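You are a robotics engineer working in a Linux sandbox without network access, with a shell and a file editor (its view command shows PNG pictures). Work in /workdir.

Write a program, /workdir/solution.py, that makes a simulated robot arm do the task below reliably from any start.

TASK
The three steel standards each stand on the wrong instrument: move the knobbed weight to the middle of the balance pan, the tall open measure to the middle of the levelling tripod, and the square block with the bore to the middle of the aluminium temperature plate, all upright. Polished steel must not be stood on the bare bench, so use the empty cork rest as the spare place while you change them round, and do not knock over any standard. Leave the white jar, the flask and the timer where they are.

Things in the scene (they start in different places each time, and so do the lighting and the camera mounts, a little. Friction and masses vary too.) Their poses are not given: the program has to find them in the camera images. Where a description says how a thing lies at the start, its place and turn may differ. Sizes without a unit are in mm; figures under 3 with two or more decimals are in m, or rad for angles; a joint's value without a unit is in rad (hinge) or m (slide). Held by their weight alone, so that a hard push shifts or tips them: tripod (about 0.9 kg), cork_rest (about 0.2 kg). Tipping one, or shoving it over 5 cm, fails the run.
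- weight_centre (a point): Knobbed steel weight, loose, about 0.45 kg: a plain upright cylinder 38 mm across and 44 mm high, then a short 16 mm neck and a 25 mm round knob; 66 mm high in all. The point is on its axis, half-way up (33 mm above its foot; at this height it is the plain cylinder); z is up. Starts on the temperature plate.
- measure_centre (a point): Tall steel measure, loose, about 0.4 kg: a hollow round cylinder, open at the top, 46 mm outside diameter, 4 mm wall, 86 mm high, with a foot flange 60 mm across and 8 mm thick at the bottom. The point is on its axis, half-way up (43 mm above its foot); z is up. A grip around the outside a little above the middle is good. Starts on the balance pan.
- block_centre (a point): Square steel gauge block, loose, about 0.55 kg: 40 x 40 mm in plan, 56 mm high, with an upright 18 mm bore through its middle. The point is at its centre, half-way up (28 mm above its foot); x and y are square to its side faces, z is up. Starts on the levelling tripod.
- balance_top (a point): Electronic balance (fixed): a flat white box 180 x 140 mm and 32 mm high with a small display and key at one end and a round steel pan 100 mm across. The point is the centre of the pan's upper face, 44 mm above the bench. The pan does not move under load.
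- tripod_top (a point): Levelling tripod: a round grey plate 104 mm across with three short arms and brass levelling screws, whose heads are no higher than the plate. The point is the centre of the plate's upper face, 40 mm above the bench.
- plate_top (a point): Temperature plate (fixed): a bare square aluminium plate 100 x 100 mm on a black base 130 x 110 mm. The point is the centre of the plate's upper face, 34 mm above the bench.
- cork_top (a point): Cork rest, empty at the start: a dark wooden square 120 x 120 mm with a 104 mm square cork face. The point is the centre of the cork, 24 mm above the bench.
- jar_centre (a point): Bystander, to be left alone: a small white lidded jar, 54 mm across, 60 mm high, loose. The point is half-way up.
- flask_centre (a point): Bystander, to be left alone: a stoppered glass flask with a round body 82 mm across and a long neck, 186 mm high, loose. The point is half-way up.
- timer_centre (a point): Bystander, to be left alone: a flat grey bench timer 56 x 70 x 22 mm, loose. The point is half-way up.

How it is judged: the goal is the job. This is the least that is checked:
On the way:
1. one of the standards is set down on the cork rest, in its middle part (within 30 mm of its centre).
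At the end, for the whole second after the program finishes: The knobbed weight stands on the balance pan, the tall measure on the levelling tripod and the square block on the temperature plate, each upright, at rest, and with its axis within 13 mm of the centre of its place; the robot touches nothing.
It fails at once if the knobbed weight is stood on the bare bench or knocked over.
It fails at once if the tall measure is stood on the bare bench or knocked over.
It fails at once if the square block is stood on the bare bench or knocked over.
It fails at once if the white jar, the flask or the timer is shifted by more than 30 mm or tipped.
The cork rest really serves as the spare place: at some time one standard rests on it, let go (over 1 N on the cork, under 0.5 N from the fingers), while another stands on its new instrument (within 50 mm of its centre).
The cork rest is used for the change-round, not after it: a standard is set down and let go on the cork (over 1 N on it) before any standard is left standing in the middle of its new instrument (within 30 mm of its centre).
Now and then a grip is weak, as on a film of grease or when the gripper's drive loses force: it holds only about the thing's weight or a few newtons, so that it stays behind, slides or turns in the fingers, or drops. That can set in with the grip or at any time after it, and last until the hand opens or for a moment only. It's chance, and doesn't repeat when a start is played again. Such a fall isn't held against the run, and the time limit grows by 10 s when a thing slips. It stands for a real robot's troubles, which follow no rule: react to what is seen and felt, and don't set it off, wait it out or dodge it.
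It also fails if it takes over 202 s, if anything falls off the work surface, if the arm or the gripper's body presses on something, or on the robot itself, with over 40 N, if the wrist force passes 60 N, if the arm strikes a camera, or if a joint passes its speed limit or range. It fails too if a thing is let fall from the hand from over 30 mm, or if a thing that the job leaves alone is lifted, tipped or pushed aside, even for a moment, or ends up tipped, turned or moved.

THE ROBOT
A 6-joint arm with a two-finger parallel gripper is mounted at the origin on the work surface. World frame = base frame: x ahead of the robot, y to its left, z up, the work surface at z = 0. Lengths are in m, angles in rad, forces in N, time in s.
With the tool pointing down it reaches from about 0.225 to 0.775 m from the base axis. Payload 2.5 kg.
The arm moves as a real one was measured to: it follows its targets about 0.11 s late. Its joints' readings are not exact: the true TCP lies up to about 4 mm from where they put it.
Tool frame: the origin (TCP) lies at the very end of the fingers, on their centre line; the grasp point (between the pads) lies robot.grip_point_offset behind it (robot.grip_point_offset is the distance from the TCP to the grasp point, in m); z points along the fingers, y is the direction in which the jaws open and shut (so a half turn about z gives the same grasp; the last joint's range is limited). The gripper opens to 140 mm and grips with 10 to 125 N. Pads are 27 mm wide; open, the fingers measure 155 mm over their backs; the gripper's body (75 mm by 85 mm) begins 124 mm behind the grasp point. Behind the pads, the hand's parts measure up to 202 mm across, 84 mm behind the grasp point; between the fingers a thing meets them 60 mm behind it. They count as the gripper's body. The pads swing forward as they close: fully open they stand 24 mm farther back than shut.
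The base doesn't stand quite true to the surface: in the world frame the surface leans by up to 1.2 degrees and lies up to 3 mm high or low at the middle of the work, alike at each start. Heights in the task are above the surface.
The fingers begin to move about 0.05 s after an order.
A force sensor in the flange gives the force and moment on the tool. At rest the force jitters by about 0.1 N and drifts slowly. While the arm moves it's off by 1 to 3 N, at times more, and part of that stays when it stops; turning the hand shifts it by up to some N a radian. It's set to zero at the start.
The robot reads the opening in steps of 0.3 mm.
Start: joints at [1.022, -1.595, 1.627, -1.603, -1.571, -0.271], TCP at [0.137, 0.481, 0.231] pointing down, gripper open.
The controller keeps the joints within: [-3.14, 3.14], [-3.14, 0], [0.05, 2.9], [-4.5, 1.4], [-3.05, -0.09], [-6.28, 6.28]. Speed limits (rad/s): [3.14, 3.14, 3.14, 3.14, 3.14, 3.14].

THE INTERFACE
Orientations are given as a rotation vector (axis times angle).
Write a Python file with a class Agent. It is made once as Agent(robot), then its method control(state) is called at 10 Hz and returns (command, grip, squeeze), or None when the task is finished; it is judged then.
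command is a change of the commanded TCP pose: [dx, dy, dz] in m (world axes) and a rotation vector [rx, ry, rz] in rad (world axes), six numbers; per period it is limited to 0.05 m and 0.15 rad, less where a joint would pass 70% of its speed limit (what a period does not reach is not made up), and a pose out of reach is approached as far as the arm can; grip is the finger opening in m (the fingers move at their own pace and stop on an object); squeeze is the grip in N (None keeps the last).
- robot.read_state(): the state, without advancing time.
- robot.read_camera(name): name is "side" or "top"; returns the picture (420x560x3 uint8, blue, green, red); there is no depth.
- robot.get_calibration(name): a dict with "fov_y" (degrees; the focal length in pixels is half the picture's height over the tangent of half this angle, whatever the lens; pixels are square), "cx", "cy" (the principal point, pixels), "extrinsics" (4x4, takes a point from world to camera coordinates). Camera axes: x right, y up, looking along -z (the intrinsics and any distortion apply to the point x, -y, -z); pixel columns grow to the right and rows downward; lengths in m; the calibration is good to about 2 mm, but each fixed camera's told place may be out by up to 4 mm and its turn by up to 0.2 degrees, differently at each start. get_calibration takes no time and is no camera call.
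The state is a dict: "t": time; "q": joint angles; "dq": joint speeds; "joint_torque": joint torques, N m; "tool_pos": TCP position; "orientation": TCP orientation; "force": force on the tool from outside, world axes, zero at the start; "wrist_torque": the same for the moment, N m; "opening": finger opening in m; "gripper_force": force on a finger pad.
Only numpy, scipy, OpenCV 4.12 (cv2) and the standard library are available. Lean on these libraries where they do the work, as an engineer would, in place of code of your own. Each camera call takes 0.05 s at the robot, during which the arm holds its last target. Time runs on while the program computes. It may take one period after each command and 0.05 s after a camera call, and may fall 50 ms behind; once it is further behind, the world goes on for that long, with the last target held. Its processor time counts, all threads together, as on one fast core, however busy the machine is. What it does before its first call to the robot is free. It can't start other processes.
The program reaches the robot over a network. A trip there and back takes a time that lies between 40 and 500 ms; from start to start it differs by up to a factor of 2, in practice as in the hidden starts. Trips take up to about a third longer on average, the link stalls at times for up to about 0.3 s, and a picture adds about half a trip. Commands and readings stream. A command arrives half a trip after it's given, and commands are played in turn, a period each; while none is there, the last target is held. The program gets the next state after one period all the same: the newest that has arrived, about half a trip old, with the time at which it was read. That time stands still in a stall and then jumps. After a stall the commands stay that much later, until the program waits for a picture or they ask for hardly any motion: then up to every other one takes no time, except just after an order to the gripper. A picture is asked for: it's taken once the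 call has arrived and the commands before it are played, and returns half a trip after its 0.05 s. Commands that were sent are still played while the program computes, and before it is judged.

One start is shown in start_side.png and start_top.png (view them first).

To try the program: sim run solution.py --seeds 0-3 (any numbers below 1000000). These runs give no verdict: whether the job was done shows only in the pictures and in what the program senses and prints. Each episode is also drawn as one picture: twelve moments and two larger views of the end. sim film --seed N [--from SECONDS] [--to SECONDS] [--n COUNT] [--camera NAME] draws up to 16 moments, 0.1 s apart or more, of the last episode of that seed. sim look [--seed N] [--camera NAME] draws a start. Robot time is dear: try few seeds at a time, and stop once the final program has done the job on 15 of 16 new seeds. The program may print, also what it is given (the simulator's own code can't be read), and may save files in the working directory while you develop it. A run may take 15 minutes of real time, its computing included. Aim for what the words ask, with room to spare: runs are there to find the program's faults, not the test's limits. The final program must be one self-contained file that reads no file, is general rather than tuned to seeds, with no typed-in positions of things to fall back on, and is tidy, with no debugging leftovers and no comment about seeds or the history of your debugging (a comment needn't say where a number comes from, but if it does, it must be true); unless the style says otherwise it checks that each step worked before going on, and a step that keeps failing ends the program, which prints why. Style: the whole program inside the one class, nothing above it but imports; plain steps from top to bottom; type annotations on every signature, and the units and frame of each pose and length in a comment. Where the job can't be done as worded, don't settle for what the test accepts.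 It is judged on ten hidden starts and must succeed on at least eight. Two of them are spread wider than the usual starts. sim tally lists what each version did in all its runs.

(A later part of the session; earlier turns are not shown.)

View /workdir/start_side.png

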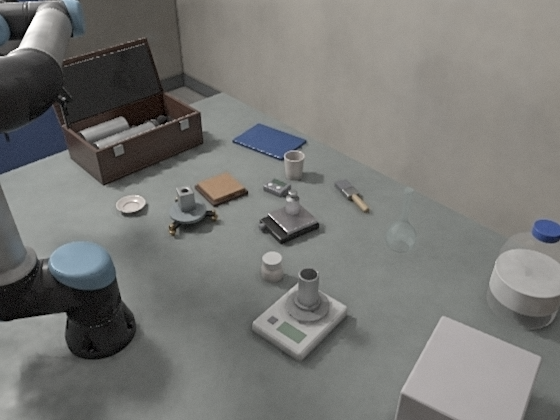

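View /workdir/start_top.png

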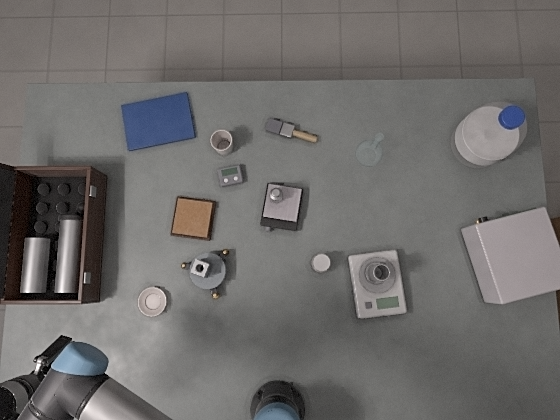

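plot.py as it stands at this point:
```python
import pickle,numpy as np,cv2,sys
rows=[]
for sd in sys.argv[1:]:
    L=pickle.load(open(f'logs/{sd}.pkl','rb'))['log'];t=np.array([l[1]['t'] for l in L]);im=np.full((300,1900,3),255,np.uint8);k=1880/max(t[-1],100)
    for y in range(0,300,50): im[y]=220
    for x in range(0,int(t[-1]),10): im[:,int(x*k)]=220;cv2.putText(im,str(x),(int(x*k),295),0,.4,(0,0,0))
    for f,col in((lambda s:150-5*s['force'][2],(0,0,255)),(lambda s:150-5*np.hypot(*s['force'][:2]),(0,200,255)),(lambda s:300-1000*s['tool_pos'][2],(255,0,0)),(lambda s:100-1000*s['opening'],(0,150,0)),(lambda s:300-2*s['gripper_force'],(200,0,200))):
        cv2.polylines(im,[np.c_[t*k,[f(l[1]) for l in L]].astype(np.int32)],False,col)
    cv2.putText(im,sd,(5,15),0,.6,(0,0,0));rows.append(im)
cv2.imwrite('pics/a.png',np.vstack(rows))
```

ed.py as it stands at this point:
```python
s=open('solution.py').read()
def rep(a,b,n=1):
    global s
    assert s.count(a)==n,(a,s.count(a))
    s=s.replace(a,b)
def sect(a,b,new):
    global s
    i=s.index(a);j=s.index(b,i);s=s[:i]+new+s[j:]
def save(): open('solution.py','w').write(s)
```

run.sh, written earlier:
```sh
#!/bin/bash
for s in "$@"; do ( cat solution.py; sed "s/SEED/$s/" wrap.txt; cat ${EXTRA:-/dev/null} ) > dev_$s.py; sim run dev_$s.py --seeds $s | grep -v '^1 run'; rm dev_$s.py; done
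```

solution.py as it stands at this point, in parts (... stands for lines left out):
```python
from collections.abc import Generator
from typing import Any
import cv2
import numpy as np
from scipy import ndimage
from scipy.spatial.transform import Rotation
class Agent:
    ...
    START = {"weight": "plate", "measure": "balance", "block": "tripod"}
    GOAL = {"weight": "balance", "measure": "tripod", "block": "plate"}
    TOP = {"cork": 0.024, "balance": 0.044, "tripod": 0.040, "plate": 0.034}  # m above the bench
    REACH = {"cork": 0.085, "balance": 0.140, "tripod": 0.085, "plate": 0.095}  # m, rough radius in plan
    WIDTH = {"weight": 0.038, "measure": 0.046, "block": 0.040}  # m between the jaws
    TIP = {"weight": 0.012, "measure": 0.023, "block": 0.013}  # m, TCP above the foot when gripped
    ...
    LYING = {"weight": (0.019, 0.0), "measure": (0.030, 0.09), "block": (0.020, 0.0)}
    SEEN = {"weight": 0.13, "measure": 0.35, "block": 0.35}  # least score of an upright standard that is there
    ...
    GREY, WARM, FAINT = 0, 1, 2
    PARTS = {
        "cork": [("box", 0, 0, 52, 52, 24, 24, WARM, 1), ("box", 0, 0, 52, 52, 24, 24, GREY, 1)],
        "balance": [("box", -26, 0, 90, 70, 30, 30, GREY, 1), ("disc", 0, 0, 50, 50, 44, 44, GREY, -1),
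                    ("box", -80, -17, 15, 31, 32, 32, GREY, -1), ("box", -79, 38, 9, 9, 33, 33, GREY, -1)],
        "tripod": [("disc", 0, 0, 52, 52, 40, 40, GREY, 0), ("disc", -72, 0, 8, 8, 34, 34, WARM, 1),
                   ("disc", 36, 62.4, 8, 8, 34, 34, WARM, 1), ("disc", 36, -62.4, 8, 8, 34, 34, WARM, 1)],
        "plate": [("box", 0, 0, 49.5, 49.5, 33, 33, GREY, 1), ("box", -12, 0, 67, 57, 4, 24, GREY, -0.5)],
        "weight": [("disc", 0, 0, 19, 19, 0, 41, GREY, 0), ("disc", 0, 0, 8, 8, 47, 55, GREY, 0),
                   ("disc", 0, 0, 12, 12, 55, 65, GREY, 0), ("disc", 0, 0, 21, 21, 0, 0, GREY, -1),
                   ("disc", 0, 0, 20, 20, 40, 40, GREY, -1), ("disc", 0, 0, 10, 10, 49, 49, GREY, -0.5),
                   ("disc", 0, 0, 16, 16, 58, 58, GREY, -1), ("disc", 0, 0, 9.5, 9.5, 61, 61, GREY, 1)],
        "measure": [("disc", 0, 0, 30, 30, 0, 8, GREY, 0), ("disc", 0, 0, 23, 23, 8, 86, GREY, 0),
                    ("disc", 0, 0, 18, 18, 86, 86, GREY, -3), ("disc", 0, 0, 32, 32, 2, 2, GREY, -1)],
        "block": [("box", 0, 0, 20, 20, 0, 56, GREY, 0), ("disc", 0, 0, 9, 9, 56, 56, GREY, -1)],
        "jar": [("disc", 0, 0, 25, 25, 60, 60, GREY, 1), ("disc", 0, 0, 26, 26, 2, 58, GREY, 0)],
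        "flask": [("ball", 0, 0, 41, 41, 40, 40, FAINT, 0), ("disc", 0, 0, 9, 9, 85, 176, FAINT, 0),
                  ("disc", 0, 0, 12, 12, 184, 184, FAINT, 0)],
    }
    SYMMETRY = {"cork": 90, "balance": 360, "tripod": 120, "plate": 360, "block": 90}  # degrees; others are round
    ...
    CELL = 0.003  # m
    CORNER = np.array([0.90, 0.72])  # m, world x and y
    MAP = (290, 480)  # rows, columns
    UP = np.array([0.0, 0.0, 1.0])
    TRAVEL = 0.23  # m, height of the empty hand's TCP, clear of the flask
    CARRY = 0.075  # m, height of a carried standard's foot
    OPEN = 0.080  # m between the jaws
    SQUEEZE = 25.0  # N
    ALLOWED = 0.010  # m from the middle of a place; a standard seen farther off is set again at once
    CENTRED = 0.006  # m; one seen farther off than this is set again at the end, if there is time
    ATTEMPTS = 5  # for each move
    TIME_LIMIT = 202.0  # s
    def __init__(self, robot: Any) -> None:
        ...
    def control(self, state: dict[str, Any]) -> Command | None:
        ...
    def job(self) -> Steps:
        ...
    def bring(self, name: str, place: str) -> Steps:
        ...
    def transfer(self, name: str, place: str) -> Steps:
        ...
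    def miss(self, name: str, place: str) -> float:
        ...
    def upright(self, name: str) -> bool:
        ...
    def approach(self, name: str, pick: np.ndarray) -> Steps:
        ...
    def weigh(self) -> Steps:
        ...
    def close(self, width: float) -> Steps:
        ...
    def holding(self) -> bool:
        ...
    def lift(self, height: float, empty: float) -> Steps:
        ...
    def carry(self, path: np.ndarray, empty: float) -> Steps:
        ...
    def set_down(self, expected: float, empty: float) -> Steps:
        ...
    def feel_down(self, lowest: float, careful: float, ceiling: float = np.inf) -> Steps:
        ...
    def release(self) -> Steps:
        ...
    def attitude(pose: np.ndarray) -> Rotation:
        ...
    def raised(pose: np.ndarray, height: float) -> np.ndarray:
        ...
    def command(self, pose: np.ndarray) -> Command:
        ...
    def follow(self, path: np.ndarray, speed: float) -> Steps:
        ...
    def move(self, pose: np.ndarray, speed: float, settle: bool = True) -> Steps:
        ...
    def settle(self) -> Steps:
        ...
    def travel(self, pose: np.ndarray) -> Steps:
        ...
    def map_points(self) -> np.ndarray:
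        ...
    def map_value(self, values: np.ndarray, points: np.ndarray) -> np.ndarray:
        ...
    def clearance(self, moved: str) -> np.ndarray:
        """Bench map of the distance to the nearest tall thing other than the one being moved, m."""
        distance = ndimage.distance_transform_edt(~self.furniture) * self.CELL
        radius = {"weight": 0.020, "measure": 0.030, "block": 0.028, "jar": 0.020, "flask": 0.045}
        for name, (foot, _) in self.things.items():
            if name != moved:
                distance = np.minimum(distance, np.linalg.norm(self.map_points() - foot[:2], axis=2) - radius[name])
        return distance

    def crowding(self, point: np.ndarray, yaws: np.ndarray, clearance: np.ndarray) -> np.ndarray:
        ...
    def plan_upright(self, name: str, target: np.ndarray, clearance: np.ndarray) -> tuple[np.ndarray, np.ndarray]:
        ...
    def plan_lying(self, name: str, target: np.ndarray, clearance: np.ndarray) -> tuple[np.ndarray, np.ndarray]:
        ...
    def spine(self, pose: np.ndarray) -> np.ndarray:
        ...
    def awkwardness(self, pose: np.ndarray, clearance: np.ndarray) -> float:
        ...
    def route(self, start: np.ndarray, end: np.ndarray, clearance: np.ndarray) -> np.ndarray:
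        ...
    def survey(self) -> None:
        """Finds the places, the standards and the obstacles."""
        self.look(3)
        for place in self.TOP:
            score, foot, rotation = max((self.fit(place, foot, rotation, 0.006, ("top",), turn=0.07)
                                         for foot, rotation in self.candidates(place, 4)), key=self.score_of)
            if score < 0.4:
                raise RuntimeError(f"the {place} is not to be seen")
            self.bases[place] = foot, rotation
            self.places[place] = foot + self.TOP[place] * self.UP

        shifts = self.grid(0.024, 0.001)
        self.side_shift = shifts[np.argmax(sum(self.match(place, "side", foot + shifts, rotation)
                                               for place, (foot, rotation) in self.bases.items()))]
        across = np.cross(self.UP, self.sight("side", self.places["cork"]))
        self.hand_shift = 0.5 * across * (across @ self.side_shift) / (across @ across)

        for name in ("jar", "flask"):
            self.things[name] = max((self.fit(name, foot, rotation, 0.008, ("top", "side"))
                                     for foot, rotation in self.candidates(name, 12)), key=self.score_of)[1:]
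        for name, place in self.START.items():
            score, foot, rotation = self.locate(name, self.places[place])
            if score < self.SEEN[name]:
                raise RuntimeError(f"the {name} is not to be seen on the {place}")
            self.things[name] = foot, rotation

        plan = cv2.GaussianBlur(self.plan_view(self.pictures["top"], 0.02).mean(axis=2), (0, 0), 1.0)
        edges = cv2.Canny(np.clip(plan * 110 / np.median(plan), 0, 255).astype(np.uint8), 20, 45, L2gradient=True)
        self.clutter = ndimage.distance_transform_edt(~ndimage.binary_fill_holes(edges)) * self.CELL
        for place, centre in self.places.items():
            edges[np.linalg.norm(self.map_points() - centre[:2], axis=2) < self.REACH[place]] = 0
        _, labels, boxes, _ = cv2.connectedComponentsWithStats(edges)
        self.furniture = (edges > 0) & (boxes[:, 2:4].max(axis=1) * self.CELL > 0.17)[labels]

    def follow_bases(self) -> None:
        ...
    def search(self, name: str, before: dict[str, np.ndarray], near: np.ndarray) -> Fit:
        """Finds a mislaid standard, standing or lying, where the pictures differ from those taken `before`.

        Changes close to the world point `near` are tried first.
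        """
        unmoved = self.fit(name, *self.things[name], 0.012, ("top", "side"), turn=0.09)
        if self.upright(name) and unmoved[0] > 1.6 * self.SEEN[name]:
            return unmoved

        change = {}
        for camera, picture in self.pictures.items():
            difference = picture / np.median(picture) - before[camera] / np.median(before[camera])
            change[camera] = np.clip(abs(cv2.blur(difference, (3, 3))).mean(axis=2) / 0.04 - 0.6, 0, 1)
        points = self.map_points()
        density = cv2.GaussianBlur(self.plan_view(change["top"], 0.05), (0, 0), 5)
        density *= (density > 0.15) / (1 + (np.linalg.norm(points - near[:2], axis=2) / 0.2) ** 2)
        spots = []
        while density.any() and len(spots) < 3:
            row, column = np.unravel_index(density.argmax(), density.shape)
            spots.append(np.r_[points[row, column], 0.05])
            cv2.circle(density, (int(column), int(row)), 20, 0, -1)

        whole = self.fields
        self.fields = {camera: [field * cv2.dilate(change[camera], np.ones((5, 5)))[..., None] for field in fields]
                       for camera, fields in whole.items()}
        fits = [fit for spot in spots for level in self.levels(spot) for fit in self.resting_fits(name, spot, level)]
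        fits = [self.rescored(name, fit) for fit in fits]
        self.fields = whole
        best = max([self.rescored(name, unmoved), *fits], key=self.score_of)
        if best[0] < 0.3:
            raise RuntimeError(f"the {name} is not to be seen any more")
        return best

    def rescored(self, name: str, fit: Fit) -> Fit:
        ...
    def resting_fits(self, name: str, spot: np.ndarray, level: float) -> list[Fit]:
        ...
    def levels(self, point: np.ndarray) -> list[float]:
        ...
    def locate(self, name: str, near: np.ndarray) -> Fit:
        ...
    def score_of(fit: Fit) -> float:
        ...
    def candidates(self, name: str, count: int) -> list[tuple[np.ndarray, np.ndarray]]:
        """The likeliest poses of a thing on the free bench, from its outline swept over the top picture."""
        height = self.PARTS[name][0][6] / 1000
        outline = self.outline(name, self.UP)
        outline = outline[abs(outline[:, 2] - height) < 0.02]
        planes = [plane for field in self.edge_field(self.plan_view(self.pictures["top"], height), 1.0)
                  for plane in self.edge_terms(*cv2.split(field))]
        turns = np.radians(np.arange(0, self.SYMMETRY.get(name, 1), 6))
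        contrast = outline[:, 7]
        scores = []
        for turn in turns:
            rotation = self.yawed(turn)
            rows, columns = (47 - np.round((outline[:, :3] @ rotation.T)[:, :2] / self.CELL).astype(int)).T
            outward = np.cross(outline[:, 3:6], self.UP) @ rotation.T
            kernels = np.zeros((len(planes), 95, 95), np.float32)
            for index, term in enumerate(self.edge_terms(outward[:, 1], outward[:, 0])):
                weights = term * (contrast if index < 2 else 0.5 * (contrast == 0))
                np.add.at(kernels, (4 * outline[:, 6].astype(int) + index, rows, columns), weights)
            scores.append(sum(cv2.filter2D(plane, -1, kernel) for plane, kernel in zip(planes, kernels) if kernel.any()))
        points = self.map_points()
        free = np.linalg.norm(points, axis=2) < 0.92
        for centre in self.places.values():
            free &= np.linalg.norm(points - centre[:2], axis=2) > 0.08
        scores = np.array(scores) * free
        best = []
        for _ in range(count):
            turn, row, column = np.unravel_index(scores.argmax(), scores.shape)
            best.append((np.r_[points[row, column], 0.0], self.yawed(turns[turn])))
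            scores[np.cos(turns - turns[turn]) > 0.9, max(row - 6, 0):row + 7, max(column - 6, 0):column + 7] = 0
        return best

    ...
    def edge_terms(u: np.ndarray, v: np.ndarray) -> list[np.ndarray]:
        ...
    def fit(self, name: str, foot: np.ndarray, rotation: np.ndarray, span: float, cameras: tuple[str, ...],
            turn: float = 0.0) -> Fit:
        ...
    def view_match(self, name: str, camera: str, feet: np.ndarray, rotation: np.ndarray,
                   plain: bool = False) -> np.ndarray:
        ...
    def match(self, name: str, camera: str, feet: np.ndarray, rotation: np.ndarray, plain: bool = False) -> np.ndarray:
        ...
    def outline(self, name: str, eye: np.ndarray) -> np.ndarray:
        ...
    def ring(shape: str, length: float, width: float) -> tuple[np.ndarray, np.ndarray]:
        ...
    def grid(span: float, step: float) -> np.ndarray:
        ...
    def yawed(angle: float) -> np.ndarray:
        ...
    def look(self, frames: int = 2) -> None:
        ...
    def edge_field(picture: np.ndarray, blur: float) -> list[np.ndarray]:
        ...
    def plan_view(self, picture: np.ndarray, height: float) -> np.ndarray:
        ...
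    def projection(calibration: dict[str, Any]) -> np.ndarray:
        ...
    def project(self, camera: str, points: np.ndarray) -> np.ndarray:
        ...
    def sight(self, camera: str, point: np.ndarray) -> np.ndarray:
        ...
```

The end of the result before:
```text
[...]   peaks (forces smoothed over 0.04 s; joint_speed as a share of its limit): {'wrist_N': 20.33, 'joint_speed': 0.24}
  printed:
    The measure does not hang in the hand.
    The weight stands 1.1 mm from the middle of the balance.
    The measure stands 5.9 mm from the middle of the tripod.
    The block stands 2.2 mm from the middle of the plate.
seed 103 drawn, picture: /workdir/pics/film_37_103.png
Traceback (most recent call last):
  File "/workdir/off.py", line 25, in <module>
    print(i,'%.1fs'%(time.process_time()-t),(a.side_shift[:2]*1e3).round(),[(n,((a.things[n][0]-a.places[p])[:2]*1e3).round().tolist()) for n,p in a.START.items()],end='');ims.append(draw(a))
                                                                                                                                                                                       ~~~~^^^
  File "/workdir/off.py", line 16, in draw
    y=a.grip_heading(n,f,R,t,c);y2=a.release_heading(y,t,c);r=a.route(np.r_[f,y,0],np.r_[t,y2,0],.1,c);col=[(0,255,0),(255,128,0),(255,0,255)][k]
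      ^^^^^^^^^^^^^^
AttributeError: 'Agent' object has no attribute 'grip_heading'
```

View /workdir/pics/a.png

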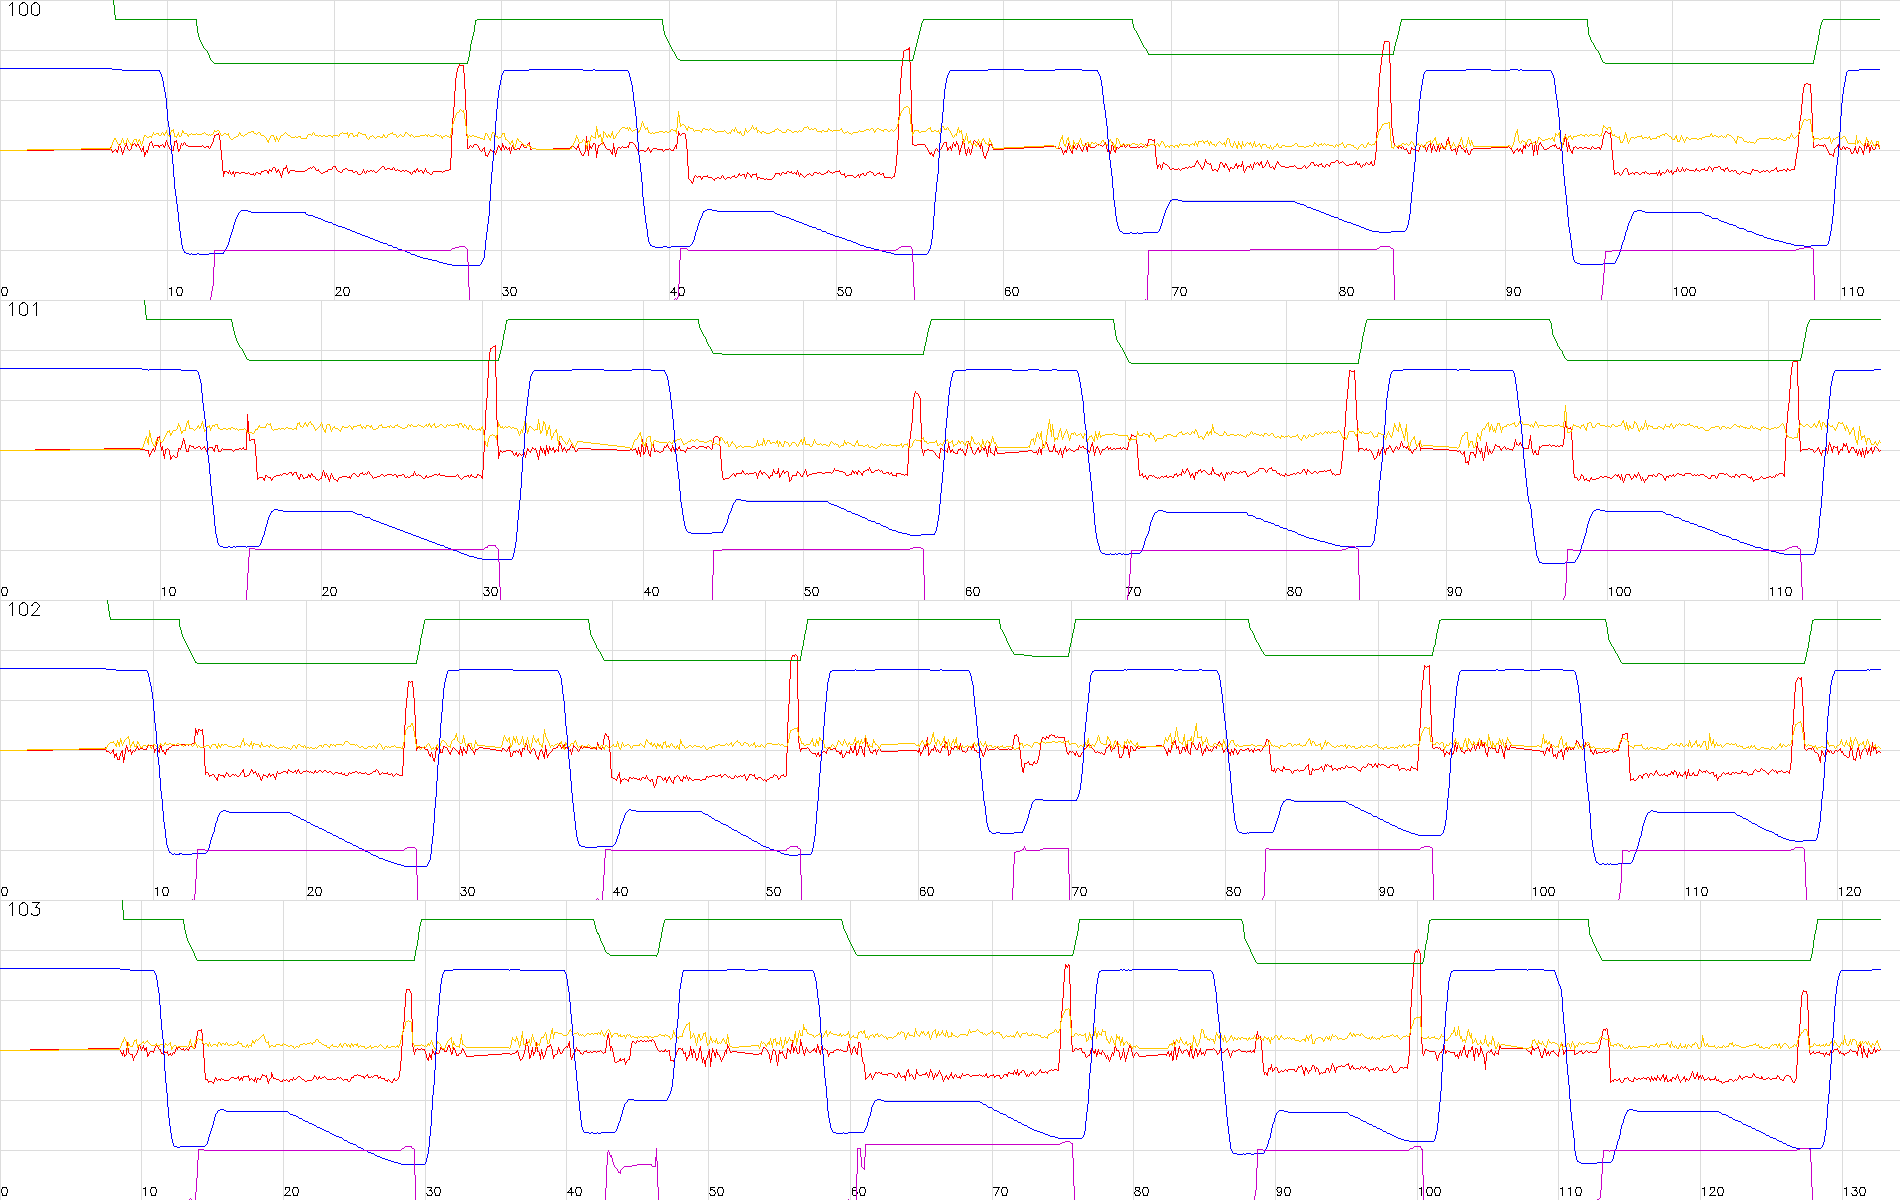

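```bash
cd /workdir; cat > inj2.txt <<'E'

_W = Agent
class Agent(_W):
    _n = 0
    def carry(s, path, empty):
        s._n += 1; k = 0; w = s.state['opening']; d = np.linalg.norm(path[-1, :2] - path[0, :2]); g = super().carry(path, empty)
        while True:
            try: c = next(g)
            except StopIteration as e: return e.value
            if s._n == WHICH and k < 1 and np.linalg.norm((s.pose - path[0])[:2]) > .5 * d: k += 1; c = (c[0], w + .003, c[2])
            yield c
E
for a in "14 1" "15 2"; do set -- $a; sed "s/WHICH/$2/" inj2.txt > inj_.txt; EXTRA=inj_.txt ./run.sh $1; done; python3 plot.py 14 15; sed -n 1,330p solution.py
```

View /workdir/pics/a.png

```text
seed 14: ran (144.91 s, 14.4 s of it while the program computed)
  peaks (forces smoothed over 0.04 s; joint_speed as a share of its limit): {'wrist_N': 19.8, 'joint_speed': 0.28}
  printed:
    The weight slipped on the way.
    The weight does not hang in the hand.
    The weight stands 2.5 mm from the middle of the balance.
    The measure stands 3.6 mm from the middle of the tripod.
    The block stands 1.8 mm from the middle of the plate.
seed 14 drawn, picture: /workdir/pics/film_38_14.png
seed 15: ran (153.9 s, 15.43 s of it while the program computed)
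  peaks (forces smoothed over 0.04 s; joint_speed as a share of its limit): {'wrist_N': 20.07, 'joint_speed': 0.3}
  printed:
    The weight slipped on the way.
    The weight does not hang in the hand.
    The weight stands 4.5 mm from the middle of the balance.
    The measure stands 1.1 mm from the middle of the tripod.
    The block stands 2.2 mm from the middle of the plate.
seed 15 drawn, picture: /workdir/pics/film_39_15.png
from collections.abc import Generator
from typing import Any

import cv2
import numpy as np
from scipy import ndimage
from scipy.spatial.transform import Rotation


class Agent:
    """Changes three steel standards round, with the cork rest as the spare place.

    Lengths are in m, angles in rad and forces in N, in the world frame, unless a comment says otherwise.
    A hand pose is [x, y, z, yaw, pitch] of the TCP: at pitch 0 the fingers point down, and the jaws
    close at right angles to the heading `yaw`. A thing's pose is its foot's centre and its rotation.
    """

    Command = tuple[np.ndarray, float, float]
    Steps = Generator[Command, None, Any]
    Fit = tuple[float, np.ndarray, np.ndarray]  # score, foot position, rotation matrix

    START = {"weight": "plate", "measure": "balance", "block": "tripod"}
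    GOAL = {"weight": "balance", "measure": "tripod", "block": "plate"}
    TOP = {"cork": 0.024, "balance": 0.044, "tripod": 0.040, "plate": 0.034}  # m above the bench
    REACH = {"cork": 0.085, "balance": 0.140, "tripod": 0.085, "plate": 0.095}  # m, rough radius in plan
    WIDTH = {"weight": 0.038, "measure": 0.046, "block": 0.040}  # m between the jaws
    TIP = {"weight": 0.012, "measure": 0.023, "block": 0.013}  # m, TCP above the foot when gripped
    # For a standard on its side: the height of its foot's centre (m), and how far its axis dips from there (rad).
    LYING = {"weight": (0.019, 0.0), "measure": (0.030, 0.09), "block": (0.020, 0.0)}
    SEEN = {"weight": 0.13, "measure": 0.35, "block": 0.35}  # least score of an upright standard that is there

    # Outlines in mm, in each thing's own frame (origin under its centre, z up):
    # shape, x, y, half length, half width, bottom, top, colour channel, contrast.
    # Contrast is positive where the inside is lighter (or warmer), negative where darker, 0 if either.
    GREY, WARM, FAINT = 0, 1, 2
    PARTS = {
        "cork": [("box", 0, 0, 52, 52, 24, 24, WARM, 1), ("box", 0, 0, 52, 52, 24, 24, GREY, 1)],
        "balance": [("box", -26, 0, 90, 70, 30, 30, GREY, 1), ("disc", 0, 0, 50, 50, 44, 44, GREY, -1),
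                    ("box", -80, -17, 15, 31, 32, 32, GREY, -1), ("box", -79, 38, 9, 9, 33, 33, GREY, -1)],
        "tripod": [("disc", 0, 0, 52, 52, 40, 40, GREY, 0), ("disc", -72, 0, 8, 8, 34, 34, WARM, 1),
                   ("disc", 36, 62.4, 8, 8, 34, 34, WARM, 1), ("disc", 36, -62.4, 8, 8, 34, 34, WARM, 1)],
        "plate": [("box", 0, 0, 49.5, 49.5, 33, 33, GREY, 1), ("box", -12, 0, 67, 57, 4, 24, GREY, -0.5)],
        "weight": [("disc", 0, 0, 19, 19, 0, 41, GREY, 0), ("disc", 0, 0, 8, 8, 47, 55, GREY, 0),
                   ("disc", 0, 0, 12, 12, 55, 65, GREY, 0), ("disc", 0, 0, 21, 21, 0, 0, GREY, -1),
                   ("disc", 0, 0, 20, 20, 40, 40, GREY, -1), ("disc", 0, 0, 10, 10, 49, 49, GREY, -0.5),
                   ("disc", 0, 0, 16, 16, 58, 58, GREY, -1), ("disc", 0, 0, 9.5, 9.5, 61, 61, GREY, 1)],
        "measure": [("disc", 0, 0, 30, 30, 0, 8, GREY, 0), ("disc", 0, 0, 23, 23, 8, 86, GREY, 0),
                    ("disc", 0, 0, 18, 18, 86, 86, GREY, -3), ("disc", 0, 0, 32, 32, 2, 2, GREY, -1)],
        "block": [("box", 0, 0, 20, 20, 0, 56, GREY, 0), ("disc", 0, 0, 9, 9, 56, 56, GREY, -1)],
        "jar": [("disc", 0, 0, 25, 25, 60, 60, GREY, 1), ("disc", 0, 0, 26, 26, 2, 58, GREY, 0)],
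        "flask": [("ball", 0, 0, 41, 41, 40, 40, FAINT, 0), ("disc", 0, 0, 9, 9, 85, 176, FAINT, 0),
                  ("disc", 0, 0, 12, 12, 184, 184, FAINT, 0)],
    }
    SYMMETRY = {"cork": 90, "balance": 360, "tripod": 120, "plate": 360, "block": 90}  # degrees; others are round

    # The bench map: rows run along -x and columns along -y from the corner.
    CELL = 0.003  # m
    CORNER = np.array([0.90, 0.72])  # m, world x and y
    MAP = (290, 480)  # rows, columns

    UP = np.array([0.0, 0.0, 1.0])
    TRAVEL = 0.23  # m, height of the empty hand's TCP, clear of the flask
    CARRY = 0.075  # m, height of a carried standard's foot
    OPEN = 0.080  # m between the jaws
    SQUEEZE = 25.0  # N
    ALLOWED = 0.010  # m from the middle of a place; a standard seen farther off is set again at once
    CENTRED = 0.006  # m; one seen farther off than this is set again at the end, if there is time
    ATTEMPTS = 5  # for each move
    TIME_LIMIT = 202.0  # s

    def __init__(self, robot: Any) -> None:
        self.robot = robot
        self.cameras = {name: self.projection(robot.get_calibration(name)) for name in ("top", "side")}
        self.state = robot.read_state()
        heading = Rotation.from_rotvec(self.state["orientation"]).apply([1, 0, 0])
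        self.pose = np.array([*self.state["tool_pos"], np.arctan2(heading[1], heading[0]), 0.0])  # commanded
        self.park = self.pose.copy()  # hand pose that leaves both cameras a clear view
        self.grip = self.OPEN
        self.pictures: dict[str, np.ndarray] = {}
        self.fields: dict[str, list[np.ndarray]] = {}
        self.places: dict[str, np.ndarray] = {}  # centre of each place's upper face, as the top camera sees it
        self.things: dict[str, tuple[np.ndarray, np.ndarray]] = {}  # foot position and rotation matrix
        self.bases: dict[str, tuple[np.ndarray, np.ndarray]] = {}  # the same for the instruments and the cork rest
        self.clutter = np.zeros(self.MAP)  # m from each map cell to the nearest thing on the bench at the start
        self.furniture = np.zeros(self.MAP, bool)  # outlines of the large things round the work area
        self.side_shift = np.zeros(3)  # m, from where the top camera puts a thing to where the side one does
        self.hand_shift = np.zeros(3)  # m, from where the top camera puts a thing to where the arm finds it
        self.steps = self.job()

    def control(self, state: dict[str, Any]) -> Command | None:
        self.state = state
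        try:
            return next(self.steps, None)
        except RuntimeError as error:
            print(f"Stopped: {error}")
            return None

    # ---------------------------------------------------------------- the job

    def job(self) -> Steps:
        """One standard goes to the cork, the other two move up in turn, and the first takes the last place."""
        self.survey()
        wanted = {place: name for name, place in self.GOAL.items()}
        detour = {name: self.miss(name, "cork") + np.linalg.norm(self.places["cork"] - self.places[place])
                  for name, place in self.GOAL.items()}
        first = min(detour, key=detour.get)
        second = wanted[self.START[first]]
        third = wanted[self.START[second]]

        yield from self.bring(first, "cork")
        yield from self.bring(second, self.GOAL[second])
        yield from self.bring(third, self.GOAL[third])
        yield from self.bring(first, self.GOAL[first])

        for name, place in self.GOAL.items():
            score, foot, rotation = self.locate(name, self.places[place])
            if score < self.SEEN[name]:
                raise RuntimeError(f"the {name} no longer stands on the {place}")
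            self.things[name] = foot, rotation
            if self.miss(name, place) > self.CENTRED and self.state["t"] < self.TIME_LIMIT - 45:
                yield from self.bring(name, place)
            print(f"The {name} stands {1000 * self.miss(name, place):.1f} mm from the middle of the {place}.")

    def bring(self, name: str, place: str) -> Steps:
        """Moves a standard to a place, and again if need be, until it is seen upright in the middle."""
        for _ in range(self.ATTEMPTS):
            before = dict(self.pictures)
            heading = yield from self.transfer(name, place)
            let_go = self.pose[:3].copy()
            yield from self.travel(self.park)
            self.look()
            self.follow_bases()

            score, foot, rotation = self.locate(name, self.places[place])
            if heading is None or score < self.SEEN[name]:
                _, foot, rotation = self.search(name, before, let_go)
            elif self.upright(name):
                # The jaws centre a standard, so its miss across them is the offset between camera and arm.
                jaws = np.array([-np.sin(heading), np.cos(heading), 0.0])
                self.hand_shift -= jaws * np.clip(0.8 * jaws @ (foot - self.places[place]), -0.006, 0.006)
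            self.things[name] = foot, rotation
            if self.upright(name) and self.miss(name, place) < self.ALLOWED:
                return
        raise RuntimeError(f"the {name} could not be stood on the {place} in {self.ATTEMPTS} attempts")

    def transfer(self, name: str, place: str) -> Steps:
        """Picks a standard up and sets it on a place. Returns the hand's heading there, or None after a mishap."""
        clearance = self.clearance(name)
        plan = self.plan_upright if self.upright(name) else self.plan_lying
        pick, put = plan(name, self.places[place], clearance)
        height = self.CARRY + put[2] - self.places[place][2]  # m, of the TCP while carrying

        yield from self.travel(pick)
        if not (yield from self.approach(name, pick)):
            print(f"The fingers met something on the way down to the {name}.")
            return None

        empty = yield from self.weigh()  # N, upward force on the bare hand
        if not (yield from self.close(self.WIDTH[name])):
            print(f"The grip on the {name} is not sound.")
            yield from self.release()
            return None

        for extra in (0.0, 0.035, 0.050):  # m; a load that has slid hangs lower and needs more height
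            if not (yield from self.lift(height + extra, empty)):
                print(f"The {name} does not hang in the hand.")
                yield from self.set_down(pick[2], empty)
                return None
            if put[4] != pick[4]:  # tilting the hand shifts the force reading
                empty = np.inf
            if (yield from self.carry(self.route(self.pose, put, clearance), empty)):
                break
            print(f"The {name} slipped on the way.")
        else:
            yield from self.follow(self.route(self.pose, put, clearance), 0.08)
            yield from self.settle()

        if not (yield from self.set_down(put[2], empty)):
            print(f"The {name} was not felt to land on the {place}.")
            return None
        return put[3]

    def miss(self, name: str, place: str) -> float:
        """Distance in plan from a standard's axis to the middle of a place, m."""
        return float(np.linalg.norm((self.things[name][0] - self.places[place])[:2]))

    def upright(self, name: str) -> bool:
        return bool(self.things[name][1][2, 2] > 0.9)

    # ---------------------------------------------------------------- gripping, carrying and setting down

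    def approach(self, name: str, pick: np.ndarray) -> Steps:
        """Lowers the open hand round a standard, by feel if it has fallen. Returns whether the hand got there."""
        if self.upright(name) and min(self.miss(name, place) for place in self.places) < 0.035:
            yield from self.move(pick, 0.18)
            return True
        yield from self.move(self.raised(pick, pick[2] + 0.04), 0.18)
        yield from self.feel_down(pick[2], pick[2] + 0.008)
        arrived = self.pose[2] < pick[2] + 0.008
        yield from self.move(self.raised(pick, self.pose[2] + 0.002), 0.02)
        return arrived

    def weigh(self) -> Steps:
        """Holds still and returns the upward force on the tool, N."""
        forces = []
        for _ in range(4):
            yield self.command(self.pose)
            forces.append(self.state["force"][2])
        return float(np.median(forces))

    def close(self, width: float) -> Steps:
        """Shuts the jaws slowly, so that the first pad slides the standard and does not strike it.

        Returns whether they press properly on something `width` (m) wide.
        """
        for opening in np.arange(width + 0.026, width - 0.008, -0.003):
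            self.grip = opening
            yield self.command(self.pose)
        self.grip = 0.0
        for _ in range(20):
            yield self.command(self.pose)
            if self.state["gripper_force"] > 0.7 * self.SQUEEZE and abs(self.state["opening"] - width) < 0.004:
                return True
        return False

    def holding(self) -> bool:
        """Whether there is something between the shut jaws."""
        return self.state["opening"] > 0.010

    def lift(self, height: float, empty: float) -> Steps:
        """Raises the TCP to `height`. Returns whether the load hangs free; `empty` is the bare hand's force."""
        # Ending with a short way down tells a hanging load from one that only drags on the rising fingers.
        yield from self.move(self.raised(self.pose, height + 0.003), 0.06, settle=False)
        yield from self.move(self.raised(self.pose, height + 0.001), 0.02)
        loaded = yield from self.weigh()
        return self.holding() and loaded < empty - 1.0

    def carry(self, path: np.ndarray, empty: float) -> Steps:
        """Takes the load through hand poses. Stops and returns False if it shifts, is lost or meets something."""
        opening = self.state["opening"]
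        forces = [self.state["force"]] * 8
        unloaded = max(forces[0][2] + 2.5, empty - 0.5)
        for command in self.follow(path, 0.15):
            yield command
            forces.append(self.state["force"])
            force, earlier = np.median(forces[-3:], axis=0), np.median(forces[-8:], axis=0)
            if self.state["opening"] < opening - 0.005 or force[2] > unloaded or np.linalg.norm(force - earlier) > 7:
                return False
        yield from self.settle()
        return self.state["opening"] > opening - 0.005

    def set_down(self, expected: float, empty: float) -> Steps:
        """Lowers the load by feel and lets go. Returns whether it was felt to land.

        It should land at TCP height `expected`; `empty` is the upward force on the bare hand.
        """
        landed = yield from self.feel_down(expected - 0.020, expected + 0.008, empty - 2.0)
        if not self.holding():
            return False
        yield from self.release()
        return landed

    def feel_down(self, lowest: float, careful: float, ceiling: float = np.inf) -> Steps:
        """Lowers the TCP until something bears on the hand, at most to `lowest`. Returns whether something does.

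        The command stays only a little ahead of the arm, less below the height `careful`, which bounds the
        force of the touch however late the readings are. In free air the upward force is at most `ceiling`.
        """
        forces = [(yield from self.weigh())] * 5
        while self.pose[2] > lowest and self.holding():
            height, force = self.state["tool_pos"][2], self.state["force"][2]
            free = min(np.median(forces[-15:]), ceiling)
            if force > free + 4.0:
                if (yield from self.weigh()) > free + 3.0:  # a jolt or a short slide does not last
                    yield self.command(self.raised(self.pose, height))
                    return True
                continue
            forces.append(min(force, free + 0.5))
            lead = 0.0026 if height > careful else 0.0016
            yield self.command(self.raised(self.pose, np.clip(height - lead, self.pose[2] - lead / 2, self.pose[2])))
        return False

    def release(self) -> Steps:
        """Opens the jaws gently."""
        for opening in np.linspace(self.state["opening"], self.OPEN, 6):
            self.grip = opening
            yield self.command(self.pose)
        for _ in range(30):
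            if self.state["opening"] > self.OPEN - 0.015:
                return
            yield self.command(self.pose)
        raise RuntimeError("the gripper does not open")

    # ---------------------------------------------------------------- motion

    @staticmethod
    def attitude(pose: np.ndarray) -> Rotation:
        """The tool's orientation in the world at a hand pose."""
        return Rotation.from_euler("xyz", [np.pi, pose[4], pose[3]])

    @staticmethod
    def raised(pose: np.ndarray, height: float) -> np.ndarray:
        """The same hand pose with the TCP at another height."""
        return np.array([pose[0], pose[1], height, pose[3], pose[4]])

    def command(self, pose: np.ndarray) -> Command:
        """The order that takes the commanded hand pose to `pose` in one period."""
        step = np.r_[pose[:3] - self.pose[:3], (self.attitude(pose) * self.attitude(self.pose).inv()).as_rotvec()]
        self.pose = pose.copy()
        return step, float(self.grip), self.SQUEEZE

    def follow(self, path: np.ndarray, speed: float) -> Steps:
        """Runs through hand poses at up to `speed` (m/s), with a smooth start and stop."""
        steps = abs(np.diff(path, axis=0))
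        turning = steps[:, 3] / 1.0 + steps[:, 4] / 0.4  # s, at the rad/s allowed in yaw and in pitch
        durations = np.maximum(np.linalg.norm(steps[:, :3], axis=1) / speed, turning)
        times = np.r_[0, np.cumsum(durations + 1e-9)]
        paces = np.convolve(np.ones(int(10 * times[-1]) + 1), [1, 2, 3, 3, 2, 1])
        for time in times[-1] * np.cumsum(paces) / paces.sum():
            yield self.command(np.array([np.interp(time, times, column) for column in path.T]))

    def move(self, pose: np.ndarray, speed: float, settle: bool = True) -> Steps:
        """Moves in a straight line to a hand pose."""
        yield from self.follow(np.array([self.pose, pose]), speed)
        if settle:
            yield from self.settle()

    def settle(self) -> Steps:
        """Waits until the arm has caught up with its commands."""
        for _ in range(40):
```

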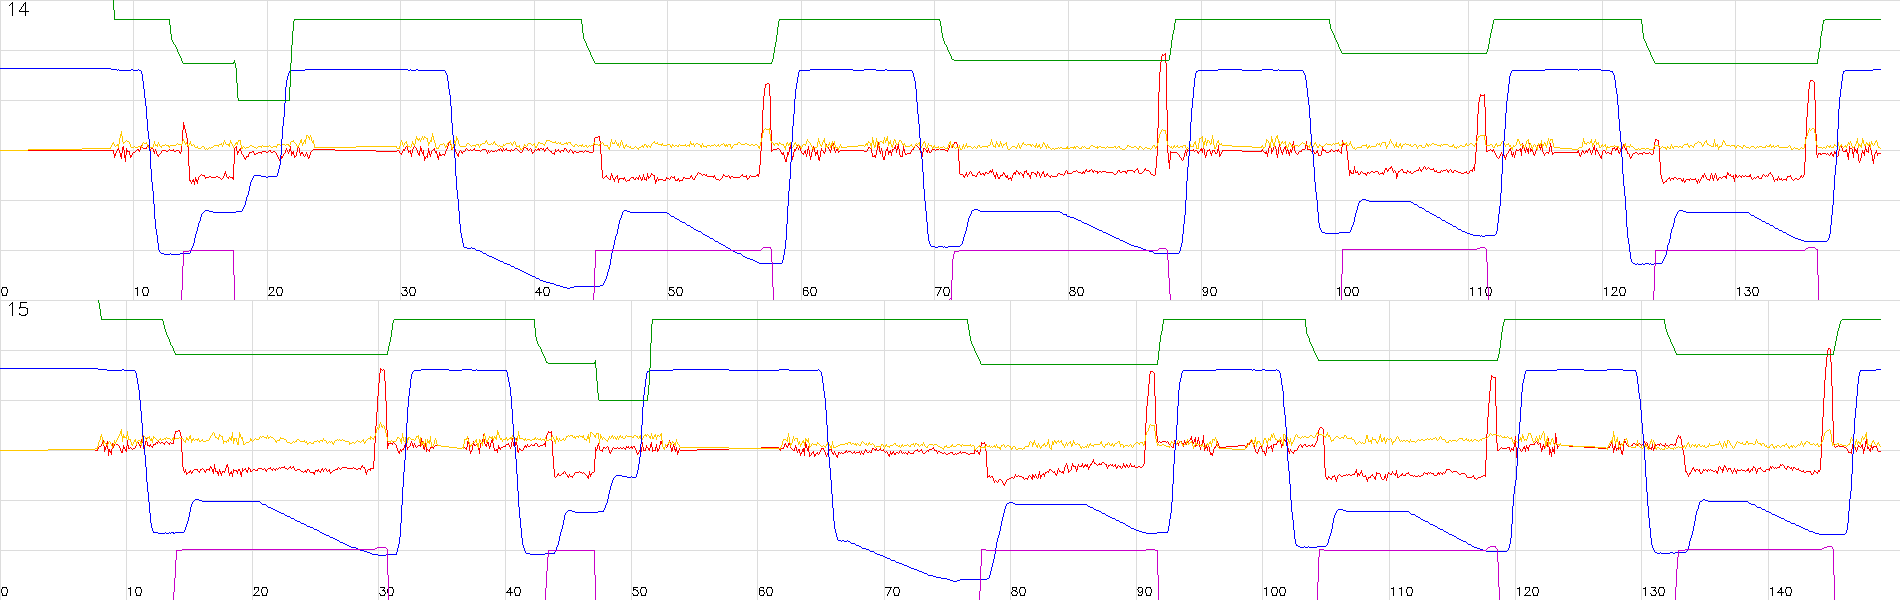

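```bash
cd /workdir; python3 - <<'E'
from ed import *
rep("    SEEN = {","    RADIUS = {\"weight\": 0.020, \"measure\": 0.030, \"block\": 0.028, \"jar\": 0.027, \"flask\": 0.045}  # m, in plan\n    SEEN = {")
rep('''        radius = {"weight": 0.020, "measure": 0.030, "block": 0.028, "jar": 0.020, "flask": 0.045}
''','''        points = self.map_points()
''')
rep("np.linalg.norm(self.map_points() - foot[:2], axis=2) - radius[name]","np.linalg.norm(points - foot[:2], axis=2) - self.RADIUS[name]")
rep("    GREY, WARM, FAINT = 0, 1, 2\n","    # A part without height is a mark that is always in view.\n    GREY, WARM, FAINT = 0, 1, 2  # brightness; red less blue; brightness at a high gain, for glass\n")
rep("        self.fields: dict[str, list[np.ndarray]] = {}\n","        self.fields: dict[str, list[np.ndarray]] = {}  # each picture's edge gradients, one array a colour channel\n")
rep("        for place in self.TOP:\n            score, foot","\n        # The four places, from the top camera.\n        for place in self.TOP:\n            score, foot")
rep("        shifts = self.grid(0.024","        # The cameras disagree by their calibration errors; across the side view, the truth is taken half-way.\n        shifts = self.grid(0.024")
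rep('''        for name in ("jar", "flask"):''','''        # The tall bystanders and the standards, from both cameras.
        for name in ("jar", "flask"):''')
rep("        plan = cv2.GaussianBlur(self.plan_view","        # Any edge marks something on the bench; long chains of edges away from the places are large things.\n        plan = cv2.GaussianBlur(self.plan_view")
rep("        whole = self.fields\n","        # Only edges that have changed can belong to it.\n        whole = self.fields\n")
save()
E
sed -n 330,560p solution.py; awk 'length>120' solution.py; wc -l solution.py
```

```text
    def settle(self) -> Steps:
        """Waits until the arm has caught up with its commands."""
        for _ in range(40):
            if np.linalg.norm(self.state["tool_pos"] - self.pose[:3]) < 0.002:
                return
            yield self.command(self.pose)
        raise RuntimeError(f"the hand does not reach {self.pose[:3].round(3)}")

    def travel(self, pose: np.ndarray) -> Steps:
        """Raises the empty hand and swings it round the base to stand over a hand pose."""
        ends = np.array([self.raised(self.pose, self.TRAVEL), self.raised(pose, self.TRAVEL)])
        if abs(self.pose[2] - self.TRAVEL) > 0.005:
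            yield from self.move(ends[0], 0.22, settle=False)
        self.grip = self.OPEN
        path = np.linspace(*ends, 30)
        radius = np.linspace(*np.hypot(ends[:, 0], ends[:, 1]), 30)
        bearing = np.linspace(*np.arctan2(ends[:, 1], ends[:, 0]), 30)
        path[:, 0], path[:, 1] = radius * np.cos(bearing), radius * np.sin(bearing)
        yield from self.follow(path, min(0.40, 1.1 * radius.min()))
        yield from self.settle()

    # ---------------------------------------------------------------- planning

    def map_points(self) -> np.ndarray:
        """World x and y of every cell of the bench map."""
        return self.CORNER - self.CELL * np.moveaxis(np.indices(self.MAP), 0, -1)

    def map_value(self, values: np.ndarray, points: np.ndarray) -> np.ndarray:
        """A bench map's values at world points (x and y in the last axis)."""
        cells = np.moveaxis((self.CORNER - points[..., :2]) / self.CELL, -1, 0)
        return ndimage.map_coordinates(values, cells, order=1, mode="nearest")

    def clearance(self, moved: str) -> np.ndarray:
        """Bench map of the distance to the nearest tall thing other than the one being moved, m."""
        distance = ndimage.distance_transform_edt(~self.furniture) * self.CELL
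        points = self.map_points()
        for name, (foot, _) in self.things.items():
            if name != moved:
                distance = np.minimum(distance, np.linalg.norm(points - foot[:2], axis=2) - self.RADIUS[name])
        return distance

    def crowding(self, point: np.ndarray, yaws: np.ndarray, clearance: np.ndarray) -> np.ndarray:
        """For each heading, how far other things intrude on the room wanted round the fingers at a point, m."""
        jaws = np.c_[-np.sin(yaws), np.cos(yaws)]
        fingers = point[:2] + np.array([-0.075, -0.04, 0.04, 0.075])[:, None, None] * jaws
        intrusion = np.maximum(0.06 - self.map_value(clearance, fingers).min(axis=0), 0)
        if point[2] < 0.02:  # on the bench, where low things are in the way too
            intrusion += 3 * np.maximum(0.04 - self.map_value(self.clutter, fingers[1:3]), 0).sum(axis=0)
        return intrusion

    def plan_upright(self, name: str, target: np.ndarray, clearance: np.ndarray) -> tuple[np.ndarray, np.ndarray]:
        """Hand poses for taking a standing standard and putting it on `target`, with most room for the fingers."""
        foot, rotation = self.things[name]
        bearing = np.arctan2(foot[1], foot[0])
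        turns = np.radians(np.arange(-90, 91, 10))
        yaws = bearing + turns
        if name == "block":
            faces = np.arctan2(rotation[1, 0], rotation[0, 0]) + np.array([0, np.pi / 2])
            yaws = bearing + (faces - bearing + np.pi / 2) % np.pi - np.pi / 2
        cost = self.crowding(foot, yaws, clearance) + 0.2 * self.crowding(target, yaws, clearance)
        yaw = yaws[np.argmin(cost + 0.001 * abs(yaws - bearing))]
        end_yaw = yaw + turns[np.argmin(self.crowding(target, yaw + turns, clearance) + 0.008 * abs(turns))]
        offset = self.hand_shift + self.TIP[name] * self.UP
        return np.array([*(foot + offset), yaw, 0.0]), np.array([*(target + offset), end_yaw, 0.0])

    def plan_lying(self, name: str, target: np.ndarray, clearance: np.ndarray) -> tuple[np.ndarray, np.ndarray]:
        """Hand poses for a fallen standard: the hand leans over its top, then the other way to stand it up."""
        foot, rotation = self.things[name]
        axis = rotation[:, 2]
        tip = self.TIP[name] + 0.008  # m along the axis
        point = foot + tip * axis + self.hand_shift
        bearing = np.arctan2(point[1], point[0])
        yaw = bearing + (np.arctan2(axis[1], axis[0]) - bearing + np.pi) % (2 * np.pi) - np.pi
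        pick = np.array([*point, yaw, np.radians(45)])
        if self.awkwardness(pick, clearance) > 0:
            pick[4] = np.radians(32)
        if np.linalg.norm(self.spine(pick)[:, :2] - self.things["flask"][0][:2], axis=1).min() < 0.08:
            raise RuntimeError(f"the fallen {name} cannot be reached without touching the flask")
        end_yaws = np.arctan2(target[1], target[0]) + np.radians(np.arange(-180, 180, 15))
        puts = [np.array([*(target + tip * self.UP + self.hand_shift), end_yaw, pick[4] - np.arccos(axis[2])])
                for end_yaw in end_yaws]
        costs = [self.awkwardness(put, clearance) + 0.005 * abs(put[3] - yaw) for put in puts]
        return pick, puts[np.argmin(costs)]

    def spine(self, pose: np.ndarray) -> np.ndarray:
        """World points on the hand's centre line, from the fingers to the wrist."""
        return pose[:3] - np.outer([0.04, 0.10, 0.16, 0.25], self.attitude(pose).apply(self.UP))

    def awkwardness(self, pose: np.ndarray, clearance: np.ndarray) -> float:
        """How far a leaning hand intrudes on tall things or puts the wrist out of easy reach, m."""
        spine = self.spine(pose)
        wrist = np.hypot(*spine[-1, :2])
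        return max(0.09 - self.map_value(clearance, spine).min(), 0) + max(0.38 - wrist, wrist - 0.72, 0)

    def route(self, start: np.ndarray, end: np.ndarray, clearance: np.ndarray) -> np.ndarray:
        """Level hand poses along a short cubic Bezier curve, away from tall things and by choice over bare bench."""
        s = np.linspace(0, 1, 50)[:, None]
        bends = np.stack(np.meshgrid(*[np.linspace(-0.3, 0.3, 7)] * 4), -1).reshape(-1, 2, 1, 2)
        path = start + s * (self.raised(end, start[2]) - start)
        curves = path[:, :2] + 3 * s * (1 - s) ** 2 * bends[:, 0] + 3 * s ** 2 * (1 - s) * bends[:, 1]
        radius = np.linalg.norm(curves, axis=2)
        lean = 0.18 * np.sin(path[:, 4:]) * np.c_[np.cos(path[:, 3]), np.sin(path[:, 3])]  # TCP to gripper body
        room = np.minimum(self.map_value(clearance, curves), self.map_value(clearance, curves + lean))
        intrusion = np.maximum(0.09 - room, 0) + np.maximum(0.28 - radius, 0) + np.maximum(radius - 0.73, 0)
        price = 1 + (intrusion / 0.012) ** 2 + (self.map_value(self.clutter, curves) < 0.03)
        lengths = np.linalg.norm(np.diff(curves, axis=1), axis=2)
        path[:, :2] = curves[np.argmin((lengths * price[:, 1:]).sum(axis=1))]
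        return path

    # ---------------------------------------------------------------- finding things

    def survey(self) -> None:
        """Finds the places, the standards and the obstacles."""
        self.look(3)

        # The four places, from the top camera.
        for place in self.TOP:
            score, foot, rotation = max((self.fit(place, foot, rotation, 0.006, ("top",), turn=0.07)
                                         for foot, rotation in self.candidates(place, 4)), key=self.score_of)
            if score < 0.4:
                raise RuntimeError(f"the {place} is not to be seen")
            self.bases[place] = foot, rotation
            self.places[place] = foot + self.TOP[place] * self.UP

        # The cameras disagree by their calibration errors; across the side view, the truth is taken half-way.
        shifts = self.grid(0.024, 0.001)
        self.side_shift = shifts[np.argmax(sum(self.match(place, "side", foot + shifts, rotation)
                                               for place, (foot, rotation) in self.bases.items()))]
        across = np.cross(self.UP, self.sight("side", self.places["cork"]))
        self.hand_shift = 0.5 * across * (across @ self.side_shift) / (across @ across)

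        # The tall bystanders and the standards, from both cameras.
        for name in ("jar", "flask"):
            self.things[name] = max((self.fit(name, foot, rotation, 0.008, ("top", "side"))
                                     for foot, rotation in self.candidates(name, 12)), key=self.score_of)[1:]
        for name, place in self.START.items():
            score, foot, rotation = self.locate(name, self.places[place])
            if score < self.SEEN[name]:
                raise RuntimeError(f"the {name} is not to be seen on the {place}")
            self.things[name] = foot, rotation

        # Any edge marks something on the bench; long chains of edges away from the places are large things.
        plan = cv2.GaussianBlur(self.plan_view(self.pictures["top"], 0.02).mean(axis=2), (0, 0), 1.0)
        edges = cv2.Canny(np.clip(plan * 110 / np.median(plan), 0, 255).astype(np.uint8), 20, 45, L2gradient=True)
        self.clutter = ndimage.distance_transform_edt(~ndimage.binary_fill_holes(edges)) * self.CELL
        for place, centre in self.places.items():
            edges[np.linalg.norm(self.map_points() - centre[:2], axis=2) < self.REACH[place]] = 0
        _, labels, boxes, _ = cv2.connectedComponentsWithStats(edges)
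        self.furniture = (edges > 0) & (boxes[:, 2:4].max(axis=1) * self.CELL > 0.17)[labels]

    def follow_bases(self) -> None:
        """Finds the two loose places again, in case they were nudged."""
        for place in ("tripod", "cork"):
            score, foot, rotation = self.fit(place, *self.bases[place], 0.020, ("top",), turn=0.07)
            if score > 0.4:
                self.bases[place] = foot, rotation
                self.places[place] = foot + self.TOP[place] * self.UP

    def search(self, name: str, before: dict[str, np.ndarray], near: np.ndarray) -> Fit:
        """Finds a mislaid standard, standing or lying, where the pictures differ from those taken `before`.

        Changes close to the world point `near` are tried first.
        """
        unmoved = self.fit(name, *self.things[name], 0.012, ("top", "side"), turn=0.09)
        if self.upright(name) and unmoved[0] > 1.6 * self.SEEN[name]:
            return unmoved

        change = {}
        for camera, picture in self.pictures.items():
            difference = picture / np.median(picture) - before[camera] / np.median(before[camera])
            change[camera] = np.clip(abs(cv2.blur(difference, (3, 3))).mean(axis=2) / 0.04 - 0.6, 0, 1)
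        points = self.map_points()
        density = cv2.GaussianBlur(self.plan_view(change["top"], 0.05), (0, 0), 5)
        density *= (density > 0.15) / (1 + (np.linalg.norm(points - near[:2], axis=2) / 0.2) ** 2)
        spots = []
        while density.any() and len(spots) < 3:
            row, column = np.unravel_index(density.argmax(), density.shape)
            spots.append(np.r_[points[row, column], 0.05])
            cv2.circle(density, (int(column), int(row)), 20, 0, -1)

        # Only edges that have changed can belong to it.
        whole = self.fields
        self.fields = {camera: [field * cv2.dilate(change[camera], np.ones((5, 5)))[..., None] for field in fields]
                       for camera, fields in whole.items()}
        fits = [fit for spot in spots for level in self.levels(spot) for fit in self.resting_fits(name, spot, level)]
        fits = [self.rescored(name, fit) for fit in fits]
        self.fields = whole
        best = max([self.rescored(name, unmoved), *fits], key=self.score_of)
        if best[0] < 0.3:
            raise RuntimeError(f"the {name} is not to be seen any more")
        return best

    def rescored(self, name: str, fit: Fit) -> Fit:
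        """A fit scored on its plain edges alone, so that upright and lying poses can be compared."""
        _, foot, rotation = fit
        scores = [self.view_match(name, camera, foot[None], rotation, plain=True) for camera in self.cameras]
        return float(np.mean(scores)), foot, rotation

    def resting_fits(self, name: str, spot: np.ndarray, level: float) -> list[Fit]:
        """Fits of a standard, upright and on its side, on a surface at height `level` near the sight line to `spot`."""
        sight = self.sight("top", spot)
        middle = spot + sight * (level + 0.03 - spot[2]) / sight[2]
        rise, dip = self.LYING[name]
        rough = []
        for heading in np.radians(np.arange(0, 360, 12)):
            rotation = Rotation.from_euler("yz", [np.pi / 2 + dip, heading]).as_matrix()
            foot = np.r_[(middle - 0.03 * rotation[:, 2])[:2], level + rise]
            rough.append(self.fit(name, foot, rotation, 0.036, ("top",)))
        return [self.locate(name, middle - 0.03 * self.UP),
                *(self.fit(name, foot, rotation, 0.008, ("top", "side"), turn=0.08)
                  for _, foot, rotation in sorted(rough, key=self.score_of)[-6:])]

    def levels(self, point: np.ndarray) -> list[float]:
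        """Heights of the surfaces on which a thing seen at a world point may rest, m."""
        distance = {place: np.linalg.norm((point - centre)[:2]) for place, centre in self.places.items()}
        heights = [self.TOP[place] for place in self.places if distance[place] < 0.08]
        if 0.04 < distance["balance"] < self.REACH["balance"]:
            heights.append(0.032)  # the balance's case
        if min(distance.values()) > 0.04:
            heights.append(0.0)
        return heights

    def locate(self, name: str, near: np.ndarray) -> Fit:
        """The best fit of an upright standard with its foot near a world point."""
        turns = np.radians(np.arange(0, self.SYMMETRY.get(name, 1), 15))
        return max((self.fit(name, near, self.yawed(turn), 0.030, ("top", "side"), turn=0.09) for turn in turns),
                   key=self.score_of)

    @staticmethod
    def score_of(fit: Fit) -> float:
        return fit[0]
            scores.append(sum(cv2.filter2D(plane, -1, kernel) for plane, kernel in zip(planes, kernels) if kernel.any()))
            planes.append(gradient / np.sqrt(0.3 * energy + cv2.GaussianBlur(energy, (0, 0), 2) + floor ** 2)[..., None])
        to_world = np.array([[0, -self.CELL, self.CORNER[0]], [-self.CELL, 0, self.CORNER[1]], [0, 0, height], [0, 0, 1]])
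747 solution.py
```

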